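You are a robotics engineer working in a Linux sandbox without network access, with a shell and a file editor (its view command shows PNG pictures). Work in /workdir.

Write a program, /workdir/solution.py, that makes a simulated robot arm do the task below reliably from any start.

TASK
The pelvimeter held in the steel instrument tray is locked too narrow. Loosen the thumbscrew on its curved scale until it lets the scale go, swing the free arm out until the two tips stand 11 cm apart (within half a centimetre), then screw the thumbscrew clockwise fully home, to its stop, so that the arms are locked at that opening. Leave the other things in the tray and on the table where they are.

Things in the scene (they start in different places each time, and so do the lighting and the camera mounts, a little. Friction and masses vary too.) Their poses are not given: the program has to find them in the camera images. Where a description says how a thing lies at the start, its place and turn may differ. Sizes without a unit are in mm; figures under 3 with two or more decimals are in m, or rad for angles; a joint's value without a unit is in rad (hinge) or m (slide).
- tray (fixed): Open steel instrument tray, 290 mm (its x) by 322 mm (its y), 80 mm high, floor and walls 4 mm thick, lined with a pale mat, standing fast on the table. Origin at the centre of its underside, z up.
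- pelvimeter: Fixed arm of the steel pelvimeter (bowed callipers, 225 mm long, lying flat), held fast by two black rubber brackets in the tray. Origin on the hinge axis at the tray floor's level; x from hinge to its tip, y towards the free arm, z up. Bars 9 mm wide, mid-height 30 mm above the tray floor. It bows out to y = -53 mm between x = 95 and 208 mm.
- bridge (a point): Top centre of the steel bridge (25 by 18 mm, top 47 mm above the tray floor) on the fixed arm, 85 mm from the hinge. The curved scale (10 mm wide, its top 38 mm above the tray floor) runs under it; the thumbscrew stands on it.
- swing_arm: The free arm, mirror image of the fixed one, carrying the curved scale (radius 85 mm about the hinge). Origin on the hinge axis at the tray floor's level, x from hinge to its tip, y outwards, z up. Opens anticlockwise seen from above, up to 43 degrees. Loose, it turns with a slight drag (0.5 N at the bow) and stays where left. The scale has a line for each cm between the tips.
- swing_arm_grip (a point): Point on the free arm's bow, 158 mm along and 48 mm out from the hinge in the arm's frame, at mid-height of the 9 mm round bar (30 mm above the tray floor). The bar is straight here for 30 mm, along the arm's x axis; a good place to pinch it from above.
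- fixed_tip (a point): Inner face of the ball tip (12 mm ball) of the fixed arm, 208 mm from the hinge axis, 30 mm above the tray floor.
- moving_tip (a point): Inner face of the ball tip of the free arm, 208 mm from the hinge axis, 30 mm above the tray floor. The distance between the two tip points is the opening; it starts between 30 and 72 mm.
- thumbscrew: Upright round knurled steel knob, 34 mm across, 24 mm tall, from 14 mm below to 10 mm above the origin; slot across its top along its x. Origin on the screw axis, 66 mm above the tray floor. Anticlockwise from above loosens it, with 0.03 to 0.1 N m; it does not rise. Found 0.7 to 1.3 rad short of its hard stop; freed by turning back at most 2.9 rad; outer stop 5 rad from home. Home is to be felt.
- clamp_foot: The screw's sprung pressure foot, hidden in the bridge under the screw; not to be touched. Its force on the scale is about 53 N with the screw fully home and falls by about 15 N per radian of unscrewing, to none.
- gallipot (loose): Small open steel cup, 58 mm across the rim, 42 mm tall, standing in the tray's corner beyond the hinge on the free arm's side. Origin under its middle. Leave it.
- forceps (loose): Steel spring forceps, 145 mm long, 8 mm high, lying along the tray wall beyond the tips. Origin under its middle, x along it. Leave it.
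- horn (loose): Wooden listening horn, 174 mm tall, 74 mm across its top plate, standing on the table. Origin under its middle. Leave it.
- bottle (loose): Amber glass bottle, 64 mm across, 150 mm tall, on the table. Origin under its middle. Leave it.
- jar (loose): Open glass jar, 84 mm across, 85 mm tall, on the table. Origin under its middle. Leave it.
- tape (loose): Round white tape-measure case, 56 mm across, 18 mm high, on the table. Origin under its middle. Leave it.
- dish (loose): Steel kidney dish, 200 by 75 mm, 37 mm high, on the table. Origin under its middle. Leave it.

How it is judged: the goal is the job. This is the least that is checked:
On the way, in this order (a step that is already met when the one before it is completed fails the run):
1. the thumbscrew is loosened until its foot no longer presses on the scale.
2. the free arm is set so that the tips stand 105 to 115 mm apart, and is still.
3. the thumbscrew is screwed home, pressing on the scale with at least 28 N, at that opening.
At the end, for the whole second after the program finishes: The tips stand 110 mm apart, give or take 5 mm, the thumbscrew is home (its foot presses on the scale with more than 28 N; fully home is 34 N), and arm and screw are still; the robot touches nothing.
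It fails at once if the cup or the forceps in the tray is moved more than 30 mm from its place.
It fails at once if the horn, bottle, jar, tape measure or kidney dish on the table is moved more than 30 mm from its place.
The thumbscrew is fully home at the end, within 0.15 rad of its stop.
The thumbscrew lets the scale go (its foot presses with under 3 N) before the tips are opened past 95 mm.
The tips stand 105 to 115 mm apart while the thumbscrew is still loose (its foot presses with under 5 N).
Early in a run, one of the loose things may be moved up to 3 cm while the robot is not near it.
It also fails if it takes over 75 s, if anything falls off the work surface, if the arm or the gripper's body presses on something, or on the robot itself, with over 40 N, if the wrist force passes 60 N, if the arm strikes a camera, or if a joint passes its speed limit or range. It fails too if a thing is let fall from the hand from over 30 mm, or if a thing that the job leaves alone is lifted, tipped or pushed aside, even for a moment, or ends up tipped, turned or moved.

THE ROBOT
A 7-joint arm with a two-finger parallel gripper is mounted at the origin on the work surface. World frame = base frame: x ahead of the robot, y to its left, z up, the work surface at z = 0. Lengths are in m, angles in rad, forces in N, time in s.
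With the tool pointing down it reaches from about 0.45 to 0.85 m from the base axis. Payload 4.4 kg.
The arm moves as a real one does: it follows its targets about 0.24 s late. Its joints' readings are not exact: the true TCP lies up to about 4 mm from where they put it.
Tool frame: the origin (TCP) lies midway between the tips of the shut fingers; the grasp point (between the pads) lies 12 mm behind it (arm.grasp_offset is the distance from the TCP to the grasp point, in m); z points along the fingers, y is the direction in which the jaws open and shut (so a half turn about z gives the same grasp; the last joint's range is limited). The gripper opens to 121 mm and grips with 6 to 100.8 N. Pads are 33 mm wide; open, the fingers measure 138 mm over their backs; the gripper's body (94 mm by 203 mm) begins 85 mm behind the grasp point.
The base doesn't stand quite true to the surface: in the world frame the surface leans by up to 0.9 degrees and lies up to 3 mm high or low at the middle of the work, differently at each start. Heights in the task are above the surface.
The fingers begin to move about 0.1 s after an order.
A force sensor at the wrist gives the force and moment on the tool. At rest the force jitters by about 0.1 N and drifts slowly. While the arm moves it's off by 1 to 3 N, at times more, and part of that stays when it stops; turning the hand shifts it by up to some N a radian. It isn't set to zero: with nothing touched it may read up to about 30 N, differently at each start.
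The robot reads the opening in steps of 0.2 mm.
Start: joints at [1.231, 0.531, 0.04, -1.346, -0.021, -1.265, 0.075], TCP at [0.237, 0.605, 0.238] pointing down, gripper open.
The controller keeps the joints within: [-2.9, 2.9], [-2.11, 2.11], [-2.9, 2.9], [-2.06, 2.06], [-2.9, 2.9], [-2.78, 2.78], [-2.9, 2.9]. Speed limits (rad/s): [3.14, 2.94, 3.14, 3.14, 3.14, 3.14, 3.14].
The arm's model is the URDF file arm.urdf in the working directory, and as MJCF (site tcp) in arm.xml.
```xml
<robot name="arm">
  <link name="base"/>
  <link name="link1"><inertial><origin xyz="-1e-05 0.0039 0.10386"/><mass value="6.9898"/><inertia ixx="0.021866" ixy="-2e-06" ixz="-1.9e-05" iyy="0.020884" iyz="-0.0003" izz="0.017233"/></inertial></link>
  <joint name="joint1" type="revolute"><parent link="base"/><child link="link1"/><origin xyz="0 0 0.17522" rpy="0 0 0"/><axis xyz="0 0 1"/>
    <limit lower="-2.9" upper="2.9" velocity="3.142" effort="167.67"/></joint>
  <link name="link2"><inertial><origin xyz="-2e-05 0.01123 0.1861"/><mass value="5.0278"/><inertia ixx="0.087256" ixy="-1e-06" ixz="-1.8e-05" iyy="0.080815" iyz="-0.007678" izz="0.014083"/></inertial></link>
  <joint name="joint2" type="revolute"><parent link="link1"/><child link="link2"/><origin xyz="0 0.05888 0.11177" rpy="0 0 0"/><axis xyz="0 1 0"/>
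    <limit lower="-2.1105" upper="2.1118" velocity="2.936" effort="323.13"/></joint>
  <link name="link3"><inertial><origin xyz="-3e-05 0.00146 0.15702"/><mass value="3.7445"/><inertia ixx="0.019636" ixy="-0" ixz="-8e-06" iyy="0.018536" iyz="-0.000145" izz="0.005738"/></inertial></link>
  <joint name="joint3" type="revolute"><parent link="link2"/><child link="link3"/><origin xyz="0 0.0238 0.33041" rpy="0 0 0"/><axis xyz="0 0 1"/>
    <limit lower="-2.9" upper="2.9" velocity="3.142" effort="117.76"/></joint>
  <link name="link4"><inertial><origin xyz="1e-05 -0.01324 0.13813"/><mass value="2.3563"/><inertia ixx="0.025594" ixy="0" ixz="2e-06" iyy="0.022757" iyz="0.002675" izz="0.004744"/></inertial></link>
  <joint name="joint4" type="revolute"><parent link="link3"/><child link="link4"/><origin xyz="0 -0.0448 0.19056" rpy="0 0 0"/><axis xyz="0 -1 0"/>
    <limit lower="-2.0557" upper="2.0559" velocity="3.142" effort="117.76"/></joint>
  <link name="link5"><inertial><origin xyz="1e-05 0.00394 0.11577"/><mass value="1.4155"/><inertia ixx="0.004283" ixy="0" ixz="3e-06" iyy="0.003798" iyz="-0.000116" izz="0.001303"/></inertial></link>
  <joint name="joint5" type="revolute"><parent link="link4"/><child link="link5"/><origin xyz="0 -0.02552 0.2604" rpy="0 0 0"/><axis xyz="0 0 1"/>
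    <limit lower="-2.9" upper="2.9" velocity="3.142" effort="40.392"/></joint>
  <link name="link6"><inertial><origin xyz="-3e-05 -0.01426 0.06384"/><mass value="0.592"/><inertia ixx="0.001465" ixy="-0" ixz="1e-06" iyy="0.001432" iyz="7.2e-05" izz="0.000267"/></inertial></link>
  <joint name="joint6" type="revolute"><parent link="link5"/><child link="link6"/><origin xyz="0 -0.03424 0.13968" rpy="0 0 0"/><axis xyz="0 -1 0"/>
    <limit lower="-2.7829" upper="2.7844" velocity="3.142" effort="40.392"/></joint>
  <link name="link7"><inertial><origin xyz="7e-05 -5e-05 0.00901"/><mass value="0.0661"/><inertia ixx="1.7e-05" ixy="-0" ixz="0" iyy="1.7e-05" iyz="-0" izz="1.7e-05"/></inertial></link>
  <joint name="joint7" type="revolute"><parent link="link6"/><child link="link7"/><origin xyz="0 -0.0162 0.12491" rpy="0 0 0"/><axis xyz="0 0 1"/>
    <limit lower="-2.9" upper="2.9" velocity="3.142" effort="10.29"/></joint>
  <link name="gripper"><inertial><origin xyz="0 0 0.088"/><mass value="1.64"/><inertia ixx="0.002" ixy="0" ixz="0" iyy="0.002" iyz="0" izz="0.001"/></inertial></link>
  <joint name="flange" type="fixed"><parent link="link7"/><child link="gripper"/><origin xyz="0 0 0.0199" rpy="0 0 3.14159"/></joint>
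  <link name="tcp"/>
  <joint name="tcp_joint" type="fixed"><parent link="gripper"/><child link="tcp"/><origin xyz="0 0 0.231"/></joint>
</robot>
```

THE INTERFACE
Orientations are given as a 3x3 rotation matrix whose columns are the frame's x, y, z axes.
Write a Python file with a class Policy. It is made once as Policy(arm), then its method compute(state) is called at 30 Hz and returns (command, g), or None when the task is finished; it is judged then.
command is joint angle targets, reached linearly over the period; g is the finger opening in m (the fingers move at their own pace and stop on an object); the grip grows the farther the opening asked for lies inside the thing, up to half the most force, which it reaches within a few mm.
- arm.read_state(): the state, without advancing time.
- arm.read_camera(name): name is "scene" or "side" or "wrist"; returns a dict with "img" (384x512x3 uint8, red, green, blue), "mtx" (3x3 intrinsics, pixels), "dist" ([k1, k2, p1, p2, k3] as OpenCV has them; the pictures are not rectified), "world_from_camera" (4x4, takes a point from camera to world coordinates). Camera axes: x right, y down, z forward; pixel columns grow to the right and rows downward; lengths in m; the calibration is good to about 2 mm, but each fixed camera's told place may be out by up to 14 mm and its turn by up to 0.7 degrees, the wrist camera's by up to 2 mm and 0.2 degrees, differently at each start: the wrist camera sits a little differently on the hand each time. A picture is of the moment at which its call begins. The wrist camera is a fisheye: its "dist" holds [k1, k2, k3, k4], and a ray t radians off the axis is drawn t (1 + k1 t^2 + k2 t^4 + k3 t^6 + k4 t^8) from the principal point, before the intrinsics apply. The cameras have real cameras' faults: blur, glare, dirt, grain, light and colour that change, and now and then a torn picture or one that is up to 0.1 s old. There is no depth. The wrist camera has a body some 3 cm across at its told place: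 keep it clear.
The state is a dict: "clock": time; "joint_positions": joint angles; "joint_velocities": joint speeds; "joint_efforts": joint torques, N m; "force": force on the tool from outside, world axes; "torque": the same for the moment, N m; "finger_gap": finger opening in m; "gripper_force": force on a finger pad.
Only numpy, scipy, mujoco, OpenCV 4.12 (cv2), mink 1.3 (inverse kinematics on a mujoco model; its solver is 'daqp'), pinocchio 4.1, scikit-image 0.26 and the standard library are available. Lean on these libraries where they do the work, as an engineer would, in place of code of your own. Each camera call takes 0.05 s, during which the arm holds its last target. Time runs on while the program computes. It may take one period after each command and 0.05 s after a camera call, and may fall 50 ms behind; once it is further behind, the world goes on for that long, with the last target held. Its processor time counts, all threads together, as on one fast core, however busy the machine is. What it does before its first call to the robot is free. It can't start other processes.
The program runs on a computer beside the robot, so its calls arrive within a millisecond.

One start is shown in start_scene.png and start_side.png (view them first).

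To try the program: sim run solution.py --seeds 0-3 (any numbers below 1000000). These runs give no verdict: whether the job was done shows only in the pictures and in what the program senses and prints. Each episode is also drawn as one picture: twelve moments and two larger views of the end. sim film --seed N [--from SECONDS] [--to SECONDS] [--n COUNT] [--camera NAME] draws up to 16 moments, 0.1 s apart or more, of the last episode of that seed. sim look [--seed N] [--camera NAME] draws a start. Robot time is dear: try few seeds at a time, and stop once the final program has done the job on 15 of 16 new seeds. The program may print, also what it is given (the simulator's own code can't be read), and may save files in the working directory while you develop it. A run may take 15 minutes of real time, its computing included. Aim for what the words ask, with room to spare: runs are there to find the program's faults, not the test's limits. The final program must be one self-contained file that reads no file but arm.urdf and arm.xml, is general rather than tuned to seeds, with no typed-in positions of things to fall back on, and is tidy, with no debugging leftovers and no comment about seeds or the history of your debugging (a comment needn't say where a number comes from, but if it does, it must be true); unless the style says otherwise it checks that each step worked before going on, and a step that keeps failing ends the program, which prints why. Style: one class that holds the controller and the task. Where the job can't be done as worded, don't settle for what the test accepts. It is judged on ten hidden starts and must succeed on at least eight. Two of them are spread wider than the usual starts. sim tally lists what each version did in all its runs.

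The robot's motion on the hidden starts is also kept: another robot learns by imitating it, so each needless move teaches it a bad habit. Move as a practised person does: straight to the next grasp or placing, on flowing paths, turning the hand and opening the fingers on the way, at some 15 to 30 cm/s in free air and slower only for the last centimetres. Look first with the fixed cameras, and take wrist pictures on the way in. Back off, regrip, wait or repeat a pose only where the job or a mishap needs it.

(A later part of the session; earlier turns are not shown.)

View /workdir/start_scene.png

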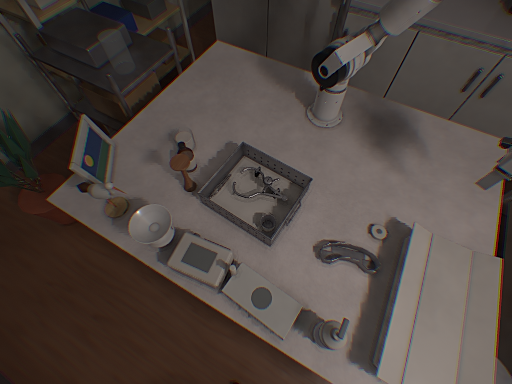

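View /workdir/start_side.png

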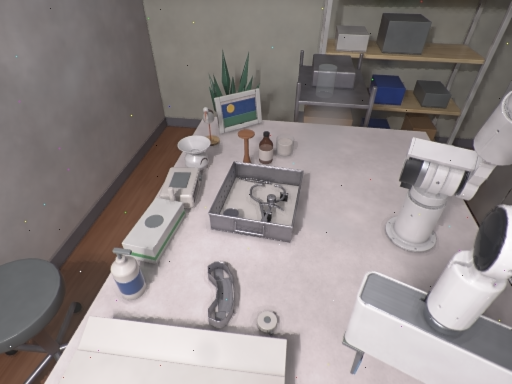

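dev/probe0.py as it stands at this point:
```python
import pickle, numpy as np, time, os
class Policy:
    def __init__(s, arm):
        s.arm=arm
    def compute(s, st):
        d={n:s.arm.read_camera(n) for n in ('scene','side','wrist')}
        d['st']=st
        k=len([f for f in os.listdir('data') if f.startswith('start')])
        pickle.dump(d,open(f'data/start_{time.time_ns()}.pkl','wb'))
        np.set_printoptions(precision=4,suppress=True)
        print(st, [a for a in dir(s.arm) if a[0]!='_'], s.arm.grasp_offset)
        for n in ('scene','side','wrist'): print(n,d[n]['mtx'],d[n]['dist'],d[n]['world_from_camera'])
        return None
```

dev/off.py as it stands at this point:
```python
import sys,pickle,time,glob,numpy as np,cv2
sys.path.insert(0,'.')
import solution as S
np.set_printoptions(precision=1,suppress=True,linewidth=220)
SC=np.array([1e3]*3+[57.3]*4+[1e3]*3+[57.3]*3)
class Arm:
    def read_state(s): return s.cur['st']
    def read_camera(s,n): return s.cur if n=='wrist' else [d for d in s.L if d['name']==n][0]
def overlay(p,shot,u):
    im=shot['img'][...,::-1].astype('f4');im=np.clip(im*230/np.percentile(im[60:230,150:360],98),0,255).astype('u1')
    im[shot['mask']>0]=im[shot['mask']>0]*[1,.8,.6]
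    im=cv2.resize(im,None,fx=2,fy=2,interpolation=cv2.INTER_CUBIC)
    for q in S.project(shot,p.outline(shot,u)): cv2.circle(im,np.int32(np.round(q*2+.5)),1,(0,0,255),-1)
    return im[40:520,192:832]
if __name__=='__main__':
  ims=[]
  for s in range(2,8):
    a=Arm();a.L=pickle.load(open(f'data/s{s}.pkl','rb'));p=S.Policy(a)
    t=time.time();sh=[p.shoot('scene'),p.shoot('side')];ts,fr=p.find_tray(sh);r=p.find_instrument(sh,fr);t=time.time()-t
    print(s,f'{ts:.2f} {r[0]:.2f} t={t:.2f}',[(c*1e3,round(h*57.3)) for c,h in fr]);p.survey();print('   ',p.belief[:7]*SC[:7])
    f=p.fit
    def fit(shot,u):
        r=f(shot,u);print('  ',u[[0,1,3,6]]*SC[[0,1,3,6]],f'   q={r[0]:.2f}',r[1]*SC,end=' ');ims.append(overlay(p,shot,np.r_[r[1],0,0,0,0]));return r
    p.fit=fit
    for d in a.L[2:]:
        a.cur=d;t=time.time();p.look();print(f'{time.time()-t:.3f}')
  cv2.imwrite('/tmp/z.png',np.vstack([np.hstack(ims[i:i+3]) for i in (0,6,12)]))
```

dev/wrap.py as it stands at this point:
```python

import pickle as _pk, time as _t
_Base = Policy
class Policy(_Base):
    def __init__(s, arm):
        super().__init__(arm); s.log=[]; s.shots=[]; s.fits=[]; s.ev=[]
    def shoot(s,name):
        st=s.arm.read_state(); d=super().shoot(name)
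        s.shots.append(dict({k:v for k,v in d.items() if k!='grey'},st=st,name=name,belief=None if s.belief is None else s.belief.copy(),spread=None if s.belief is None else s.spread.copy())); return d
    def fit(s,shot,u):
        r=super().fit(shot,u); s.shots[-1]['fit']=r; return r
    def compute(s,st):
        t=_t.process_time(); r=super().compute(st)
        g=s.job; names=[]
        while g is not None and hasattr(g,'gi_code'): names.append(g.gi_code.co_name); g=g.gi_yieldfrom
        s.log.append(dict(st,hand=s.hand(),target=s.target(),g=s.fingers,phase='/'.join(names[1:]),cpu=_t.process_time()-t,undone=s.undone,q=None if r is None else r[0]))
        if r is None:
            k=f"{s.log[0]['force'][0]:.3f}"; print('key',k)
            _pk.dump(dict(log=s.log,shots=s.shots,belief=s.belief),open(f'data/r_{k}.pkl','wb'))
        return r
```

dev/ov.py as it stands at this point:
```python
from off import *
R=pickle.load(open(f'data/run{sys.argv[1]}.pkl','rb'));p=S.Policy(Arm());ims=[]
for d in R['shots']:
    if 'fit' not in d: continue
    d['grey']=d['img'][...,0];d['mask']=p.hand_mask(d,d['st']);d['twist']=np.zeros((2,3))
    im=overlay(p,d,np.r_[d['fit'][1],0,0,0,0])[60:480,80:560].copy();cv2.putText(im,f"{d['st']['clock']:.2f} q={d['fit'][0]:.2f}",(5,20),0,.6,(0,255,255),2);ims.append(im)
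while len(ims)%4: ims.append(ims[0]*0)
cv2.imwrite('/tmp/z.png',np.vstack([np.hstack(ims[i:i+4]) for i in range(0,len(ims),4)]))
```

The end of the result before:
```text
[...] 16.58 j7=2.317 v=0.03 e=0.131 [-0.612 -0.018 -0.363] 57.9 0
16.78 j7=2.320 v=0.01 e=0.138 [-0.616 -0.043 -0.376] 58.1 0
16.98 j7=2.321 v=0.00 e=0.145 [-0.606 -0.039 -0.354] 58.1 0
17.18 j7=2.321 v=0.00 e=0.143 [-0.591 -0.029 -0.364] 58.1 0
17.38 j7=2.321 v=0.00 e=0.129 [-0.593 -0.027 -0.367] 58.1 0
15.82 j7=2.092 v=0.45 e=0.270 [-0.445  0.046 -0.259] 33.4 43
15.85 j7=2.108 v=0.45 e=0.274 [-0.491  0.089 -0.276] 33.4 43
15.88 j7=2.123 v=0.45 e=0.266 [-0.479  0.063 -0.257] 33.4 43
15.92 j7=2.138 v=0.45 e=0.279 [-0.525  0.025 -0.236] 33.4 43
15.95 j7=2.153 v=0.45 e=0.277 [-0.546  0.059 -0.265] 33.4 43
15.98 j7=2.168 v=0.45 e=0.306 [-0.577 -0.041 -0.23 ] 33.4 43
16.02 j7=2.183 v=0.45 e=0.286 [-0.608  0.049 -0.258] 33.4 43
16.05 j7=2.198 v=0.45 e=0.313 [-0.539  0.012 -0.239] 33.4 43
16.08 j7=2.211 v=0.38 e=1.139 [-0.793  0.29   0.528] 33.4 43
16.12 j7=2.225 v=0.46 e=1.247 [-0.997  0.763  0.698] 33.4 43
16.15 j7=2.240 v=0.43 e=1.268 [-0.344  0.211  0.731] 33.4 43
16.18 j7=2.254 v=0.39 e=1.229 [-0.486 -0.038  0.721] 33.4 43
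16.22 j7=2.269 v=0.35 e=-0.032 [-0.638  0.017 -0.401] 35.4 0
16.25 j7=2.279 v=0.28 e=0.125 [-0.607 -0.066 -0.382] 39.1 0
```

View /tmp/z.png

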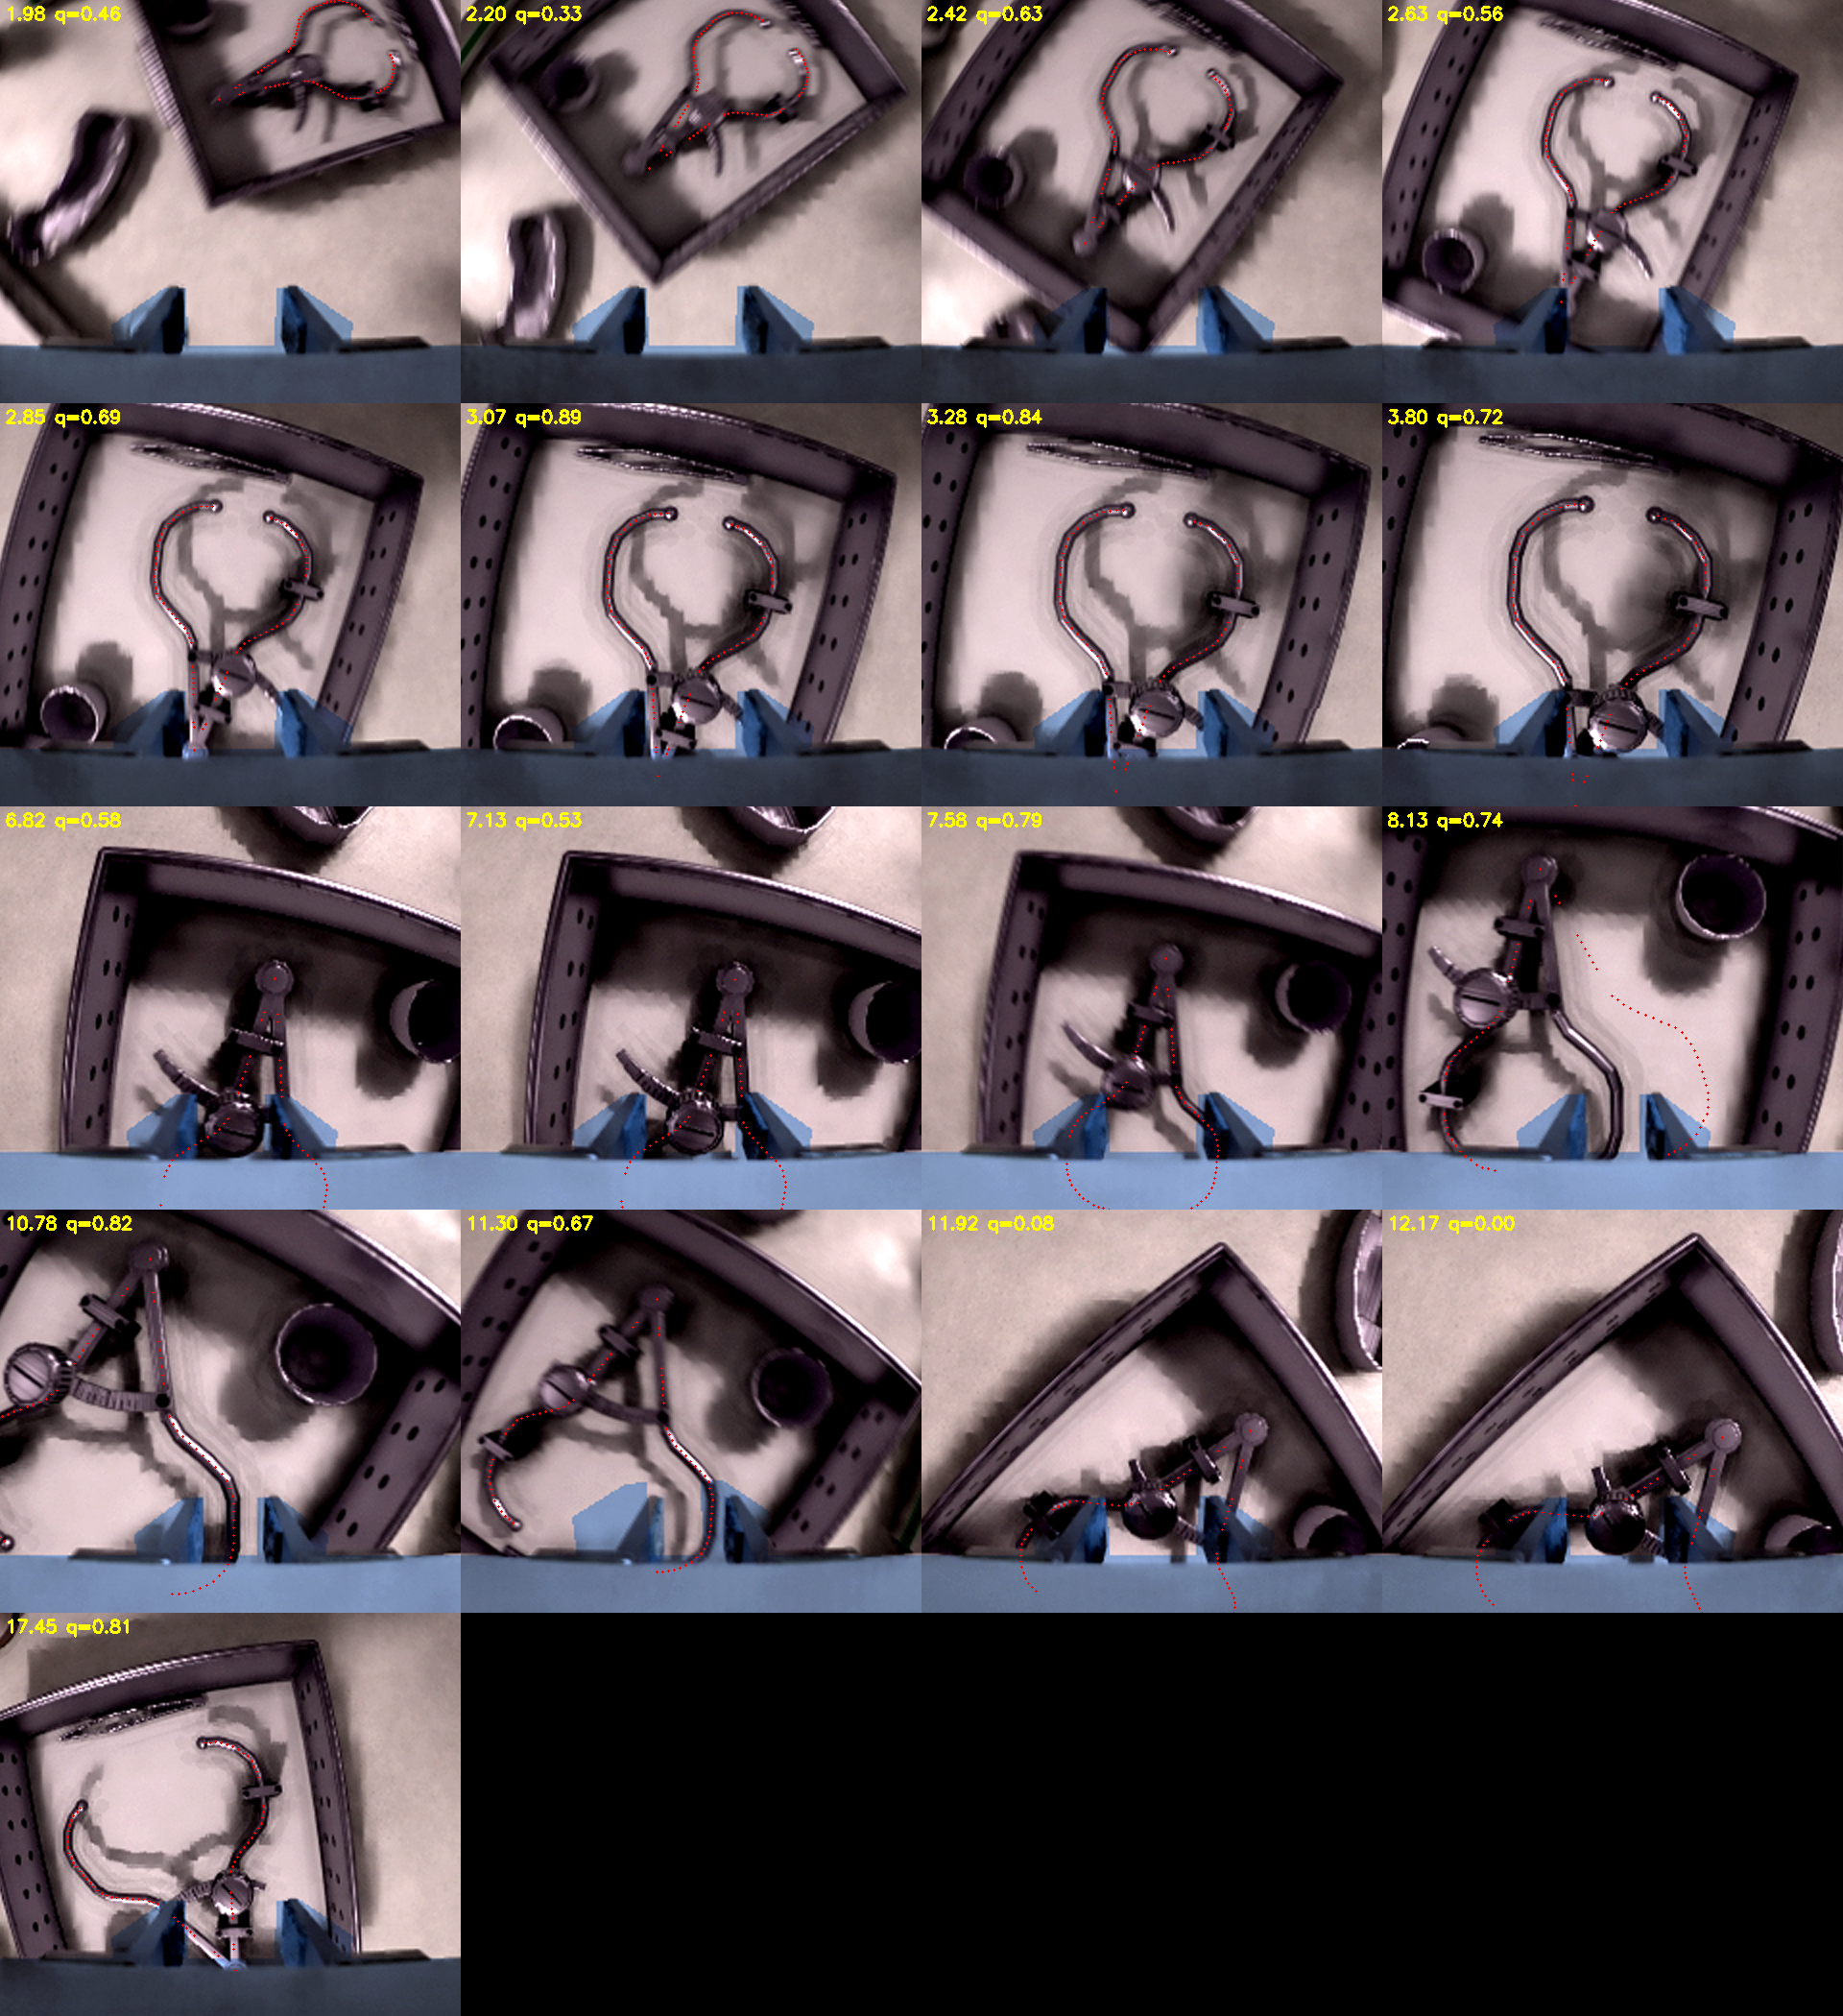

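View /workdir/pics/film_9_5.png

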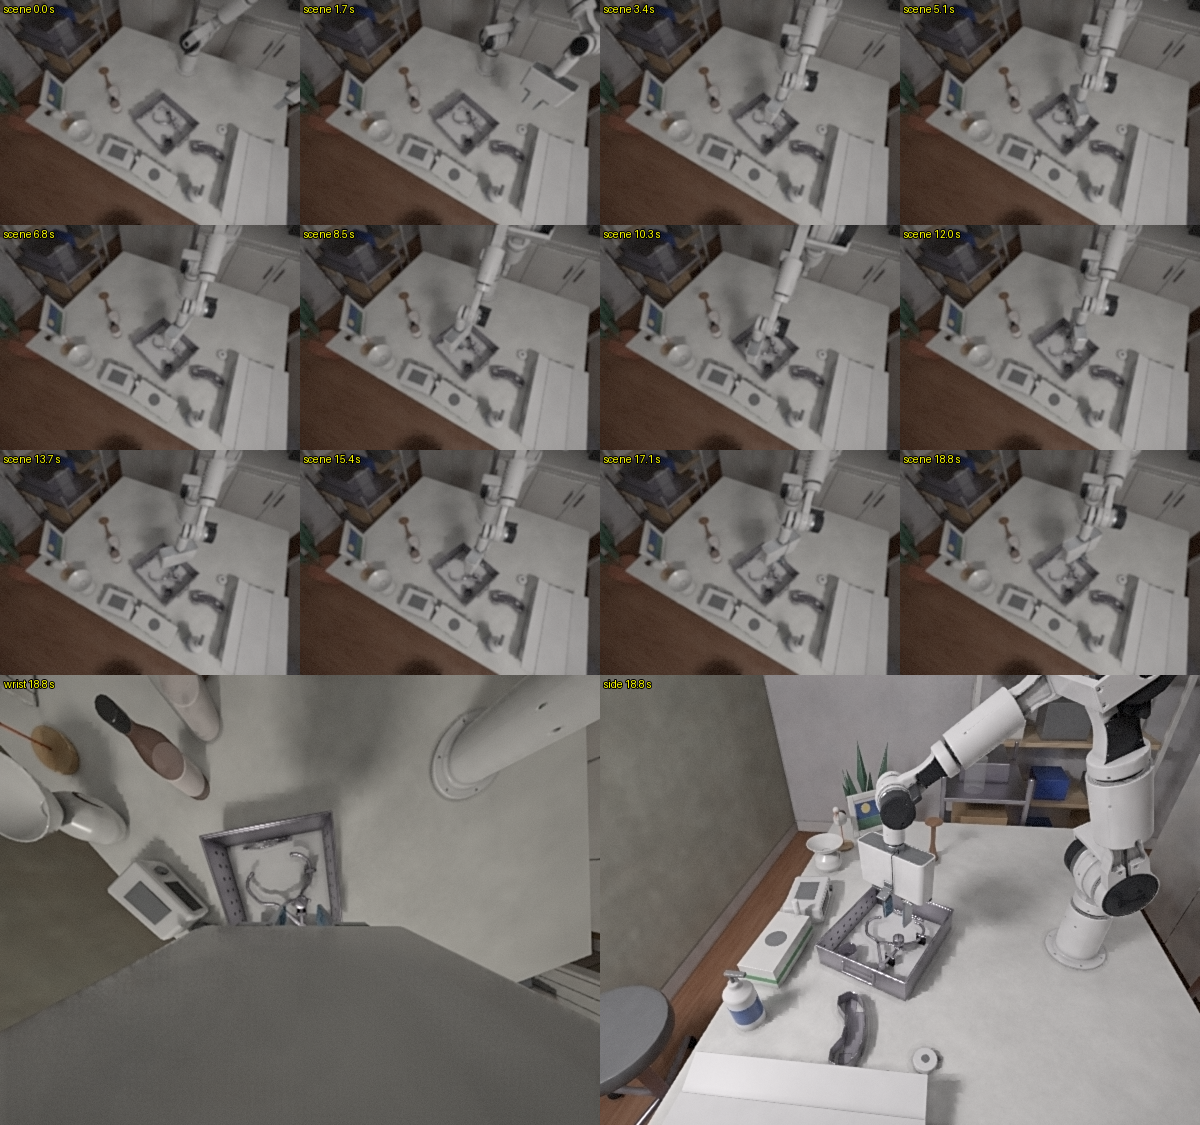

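```bash
cd /workdir; cat > dev/probe0.py <<'E'
import pickle
class Policy:
    def __init__(s, arm): s.arm=arm
    def compute(s, st):
        k=f"{st['force'][0]:.3f}"
        pickle.dump([dict(s.arm.read_camera(n),name=n,st=st) for n in ('scene','side')],open(f'data/r_{k}.pkl','wb')); print('key',k)
E
sim run dev/probe0.py --seeds 100-123 > /tmp/out.txt; awk '/^seed [0-9]+:/{s=$2;sub(":","",s)} /key /{system("mv data/r_"$2".pkl data/s"s".pkl")}' /tmp/out.txt
cat > dev/sv.py <<'E'
from off import *
ims=[];mb=S.match_bows;sc=[]
def m(*a):
    r=mb(*a);sc.append(r[0]);return r
S.match_bows=m
for f in sorted(glob.glob('data/s[0-9]*.pkl'))+sorted(glob.glob('data/run*.pkl')):
    a=Arm();a.L=pickle.load(open(f,'rb'));a.L=a.L['shots'] if isinstance(a.L,dict) else a.L;p=S.Policy(a);sc.clear()
    sh=[p.shoot('scene'),p.shoot('side')];ts,fr=p.find_tray(sh);r=p.find_instrument(sh,fr)
    c=np.mean([c for c,h in fr],0);h=np.mean([h for c,h in fr]);q=sorted(sc)
    print(f[5:],f'{ts:.2f} {q[-1]:.2f} {q[-2]:.2f} ratio {q[-1]/q[-2]:.2f}',c*1e3,'d',(fr[0][0]-fr[1][0])*1e3,f'yaw {r[2]*57.3-360:.0f} rel {(r[2]-h)*57.3:.0f}',(r[1]-c)@S.turn2(r[2])*1e3)
    v=np.exp(S.top_view(sh[0],r[1]+S.turn2(r[2])@(.1,.08),r[2],.27,.034,.002));v=np.clip(v*230/np.percentile(v,97),0,255).astype('u1');n=v.shape[0]//2
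    v=cv2.cvtColor(v,cv2.COLOR_GRAY2BGR)
    for P in (S.SPINE*S.MIRROR,S.SPINE@S.turn2(r[3]).T): cv2.polylines(v,[np.int32((P-(.1,.08))/.002+n)],False,(0,0,255))
    ims.append(cv2.putText(v[::-1].copy(),f[5:-4],(3,15),0,.5,(0,255,255)))
while len(ims)%6: ims.append(ims[0]*0)
cv2.imwrite('/tmp/z.png',np.vstack([np.hstack(ims[i:i+6]) for i in range(0,len(ims),6)]))
E
OMP_NUM_THREADS=1 python dev/sv.py
```

View /tmp/z.png

```text
s100.pkl 0.56 0.34 0.29 ratio 1.18 [469.5 135. ] d [-3.  6.] yaw -93 rel 177 [-114.5  -32. ]
s101.pkl 0.72 0.39 0.30 ratio 1.29 [512.5  37.2] d [-5.7  3.6] yaw -94 rel 182 [-102.1  -41.3]
s102.pkl 0.73 0.51 0.29 ratio 1.77 [489.1  29.4] d [-3.7 17.6] yaw -77 rel 180 [-104.  -35.]
s103.pkl 0.66 0.40 0.28 ratio 1.44 [578.7  -7.2] d [  0.3 -21.2] yaw -80 rel 180 [-107.  -38.]
s104.pkl 0.73 0.40 0.27 ratio 1.46 [531.7   9.6] d [ 5.9 -1.2] yaw -103 rel 180 [-107.  -35.]
s105.pkl 0.69 0.39 0.29 ratio 1.36 [507.8 -14.8] d [-11.5  13.2] yaw -107 rel 182 [-108.   -38.2]
s106.pkl 0.69 0.42 0.31 ratio 1.36 [570.4 -16. ] d [-12.8  -4. ] yaw -98 rel 180 [-98. -38.]
s107.pkl 0.70 0.45 0.26 ratio 1.76 [499.3  48.3] d [ 14.1 -18. ] yaw -74 rel 182 [-105.   -38.3]
s108.pkl 0.68 0.42 0.31 ratio 1.36 [613.5  64.5] d [-33.  -9.] yaw -91 rel 180 [-104.  -44.]
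s109.pkl 0.59 0.36 0.26 ratio 1.39 [469.3 125.5] d [12.5  8.8] yaw -67 rel 180 [-107.  -38.]
s110.pkl 0.61 0.32 0.23 ratio 1.39 [626.5 -34.2] d [  8.5 -34.1] yaw -99 rel 89 [-93.8 -46.5]
s111.pkl 0.67 0.37 0.30 ratio 1.24 [ 547.6 -100.7] d [-26.2  20.9] yaw -104 rel 179 [-97.1 -34.6]
s112.pkl 0.59 0.39 0.24 ratio 1.60 [539.8  97.3] d [6.  7.3] yaw -109 rel 182 [-105.   -38.3]
s113.pkl 0.64 0.39 0.25 ratio 1.58 [575.9 -70.2] d [-30.    7.5] yaw -70 rel 183 [-103.3  -41.7]
s114.pkl 0.60 0.31 0.31 ratio 1.02 [562.5 -46.5] d [-21.   9.] yaw -176 rel 93 [-138.3   35.3]
s115.pkl 0.66 0.39 0.25 ratio 1.57 [511.3  42.8] d [-7.5 -4.9] yaw -57 rel 182 [-105.   -35.3]
s116.pkl 0.64 0.37 0.27 ratio 1.38 [470.8 118.2] d [-3.4 11.9] yaw -60 rel 180 [-110.  -38.]
s117.pkl 0.63 0.35 0.29 ratio 1.22 [522.2   0.2] d [-22.  -16.8] yaw -101 rel 182 [-105.   -38.3]
s118.pkl 0.66 0.40 0.25 ratio 1.63 [518.8  97.9] d [-16.4  -9.6] yaw -78 rel 179 [-106.1  -34.8]
s119.pkl 0.57 0.24 0.19 ratio 1.26 [511.  170.1] d [ 42.5 -24. ] yaw -73 rel 179 [-100.   -40.6]
s120.pkl 0.73 0.42 0.30 ratio 1.42 [613.5  67.5] d [ -3. -21.] yaw -89 rel 182 [-105.1  -41.3]
s121.pkl 0.72 0.48 0.30 ratio 1.58 [ 619.1 -106.2] d [-19.5  -8.3] yaw -73 rel 180 [-107.  -38.]
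s122.pkl 0.63 0.29 0.24 ratio 1.21 [ 526.9 -109.7] d [-18.6 -29.8] yaw -102 rel 0 [-110.  -29.]
s123.pkl 0.62 0.36 0.25 ratio 1.43 [ 442.  -160.7] d [-16.    8.2] yaw -116 rel 182 [-99.2 -44.4]
s2.pkl 0.57 0.37 0.30 ratio 1.23 [545.5 -70.2] d [-17.4   7.6] yaw -130 rel 182 [-108.1  -41.2]
s3.pkl 0.74 0.38 0.28 ratio 1.40 [612. -51.] d [-6.  0.] yaw -87 rel 183 [-106.2  -38.5]
s4.pkl 0.66 0.47 0.31 ratio 1.55 [574.6  90.5] d [-16.1  -1.1] yaw -112 rel 177 [-105.3  -34.6]
s5.pkl 0.59 0.35 0.29 ratio 1.21 [570.4  63.5] d [26.7  2.6] yaw -108 rel 93 [-111.7  -29.2]
s6.pkl 0.65 0.43 0.29 ratio 1.50 [489.  54.] d [6. 0.] yaw -89 rel 182 [-110.9  -32.1]
s7.pkl 0.71 0.38 0.28 ratio 1.34 [585.6 115. ] d [-24.7  11. ] yaw -116 rel 177 [-102.2  -37.4]
run5.pkl 0.59 0.35 0.29 ratio 1.21 [570.4  63.5] d [26.7  2.6] yaw -108 rel 93 [-111.7  -29.2]
```

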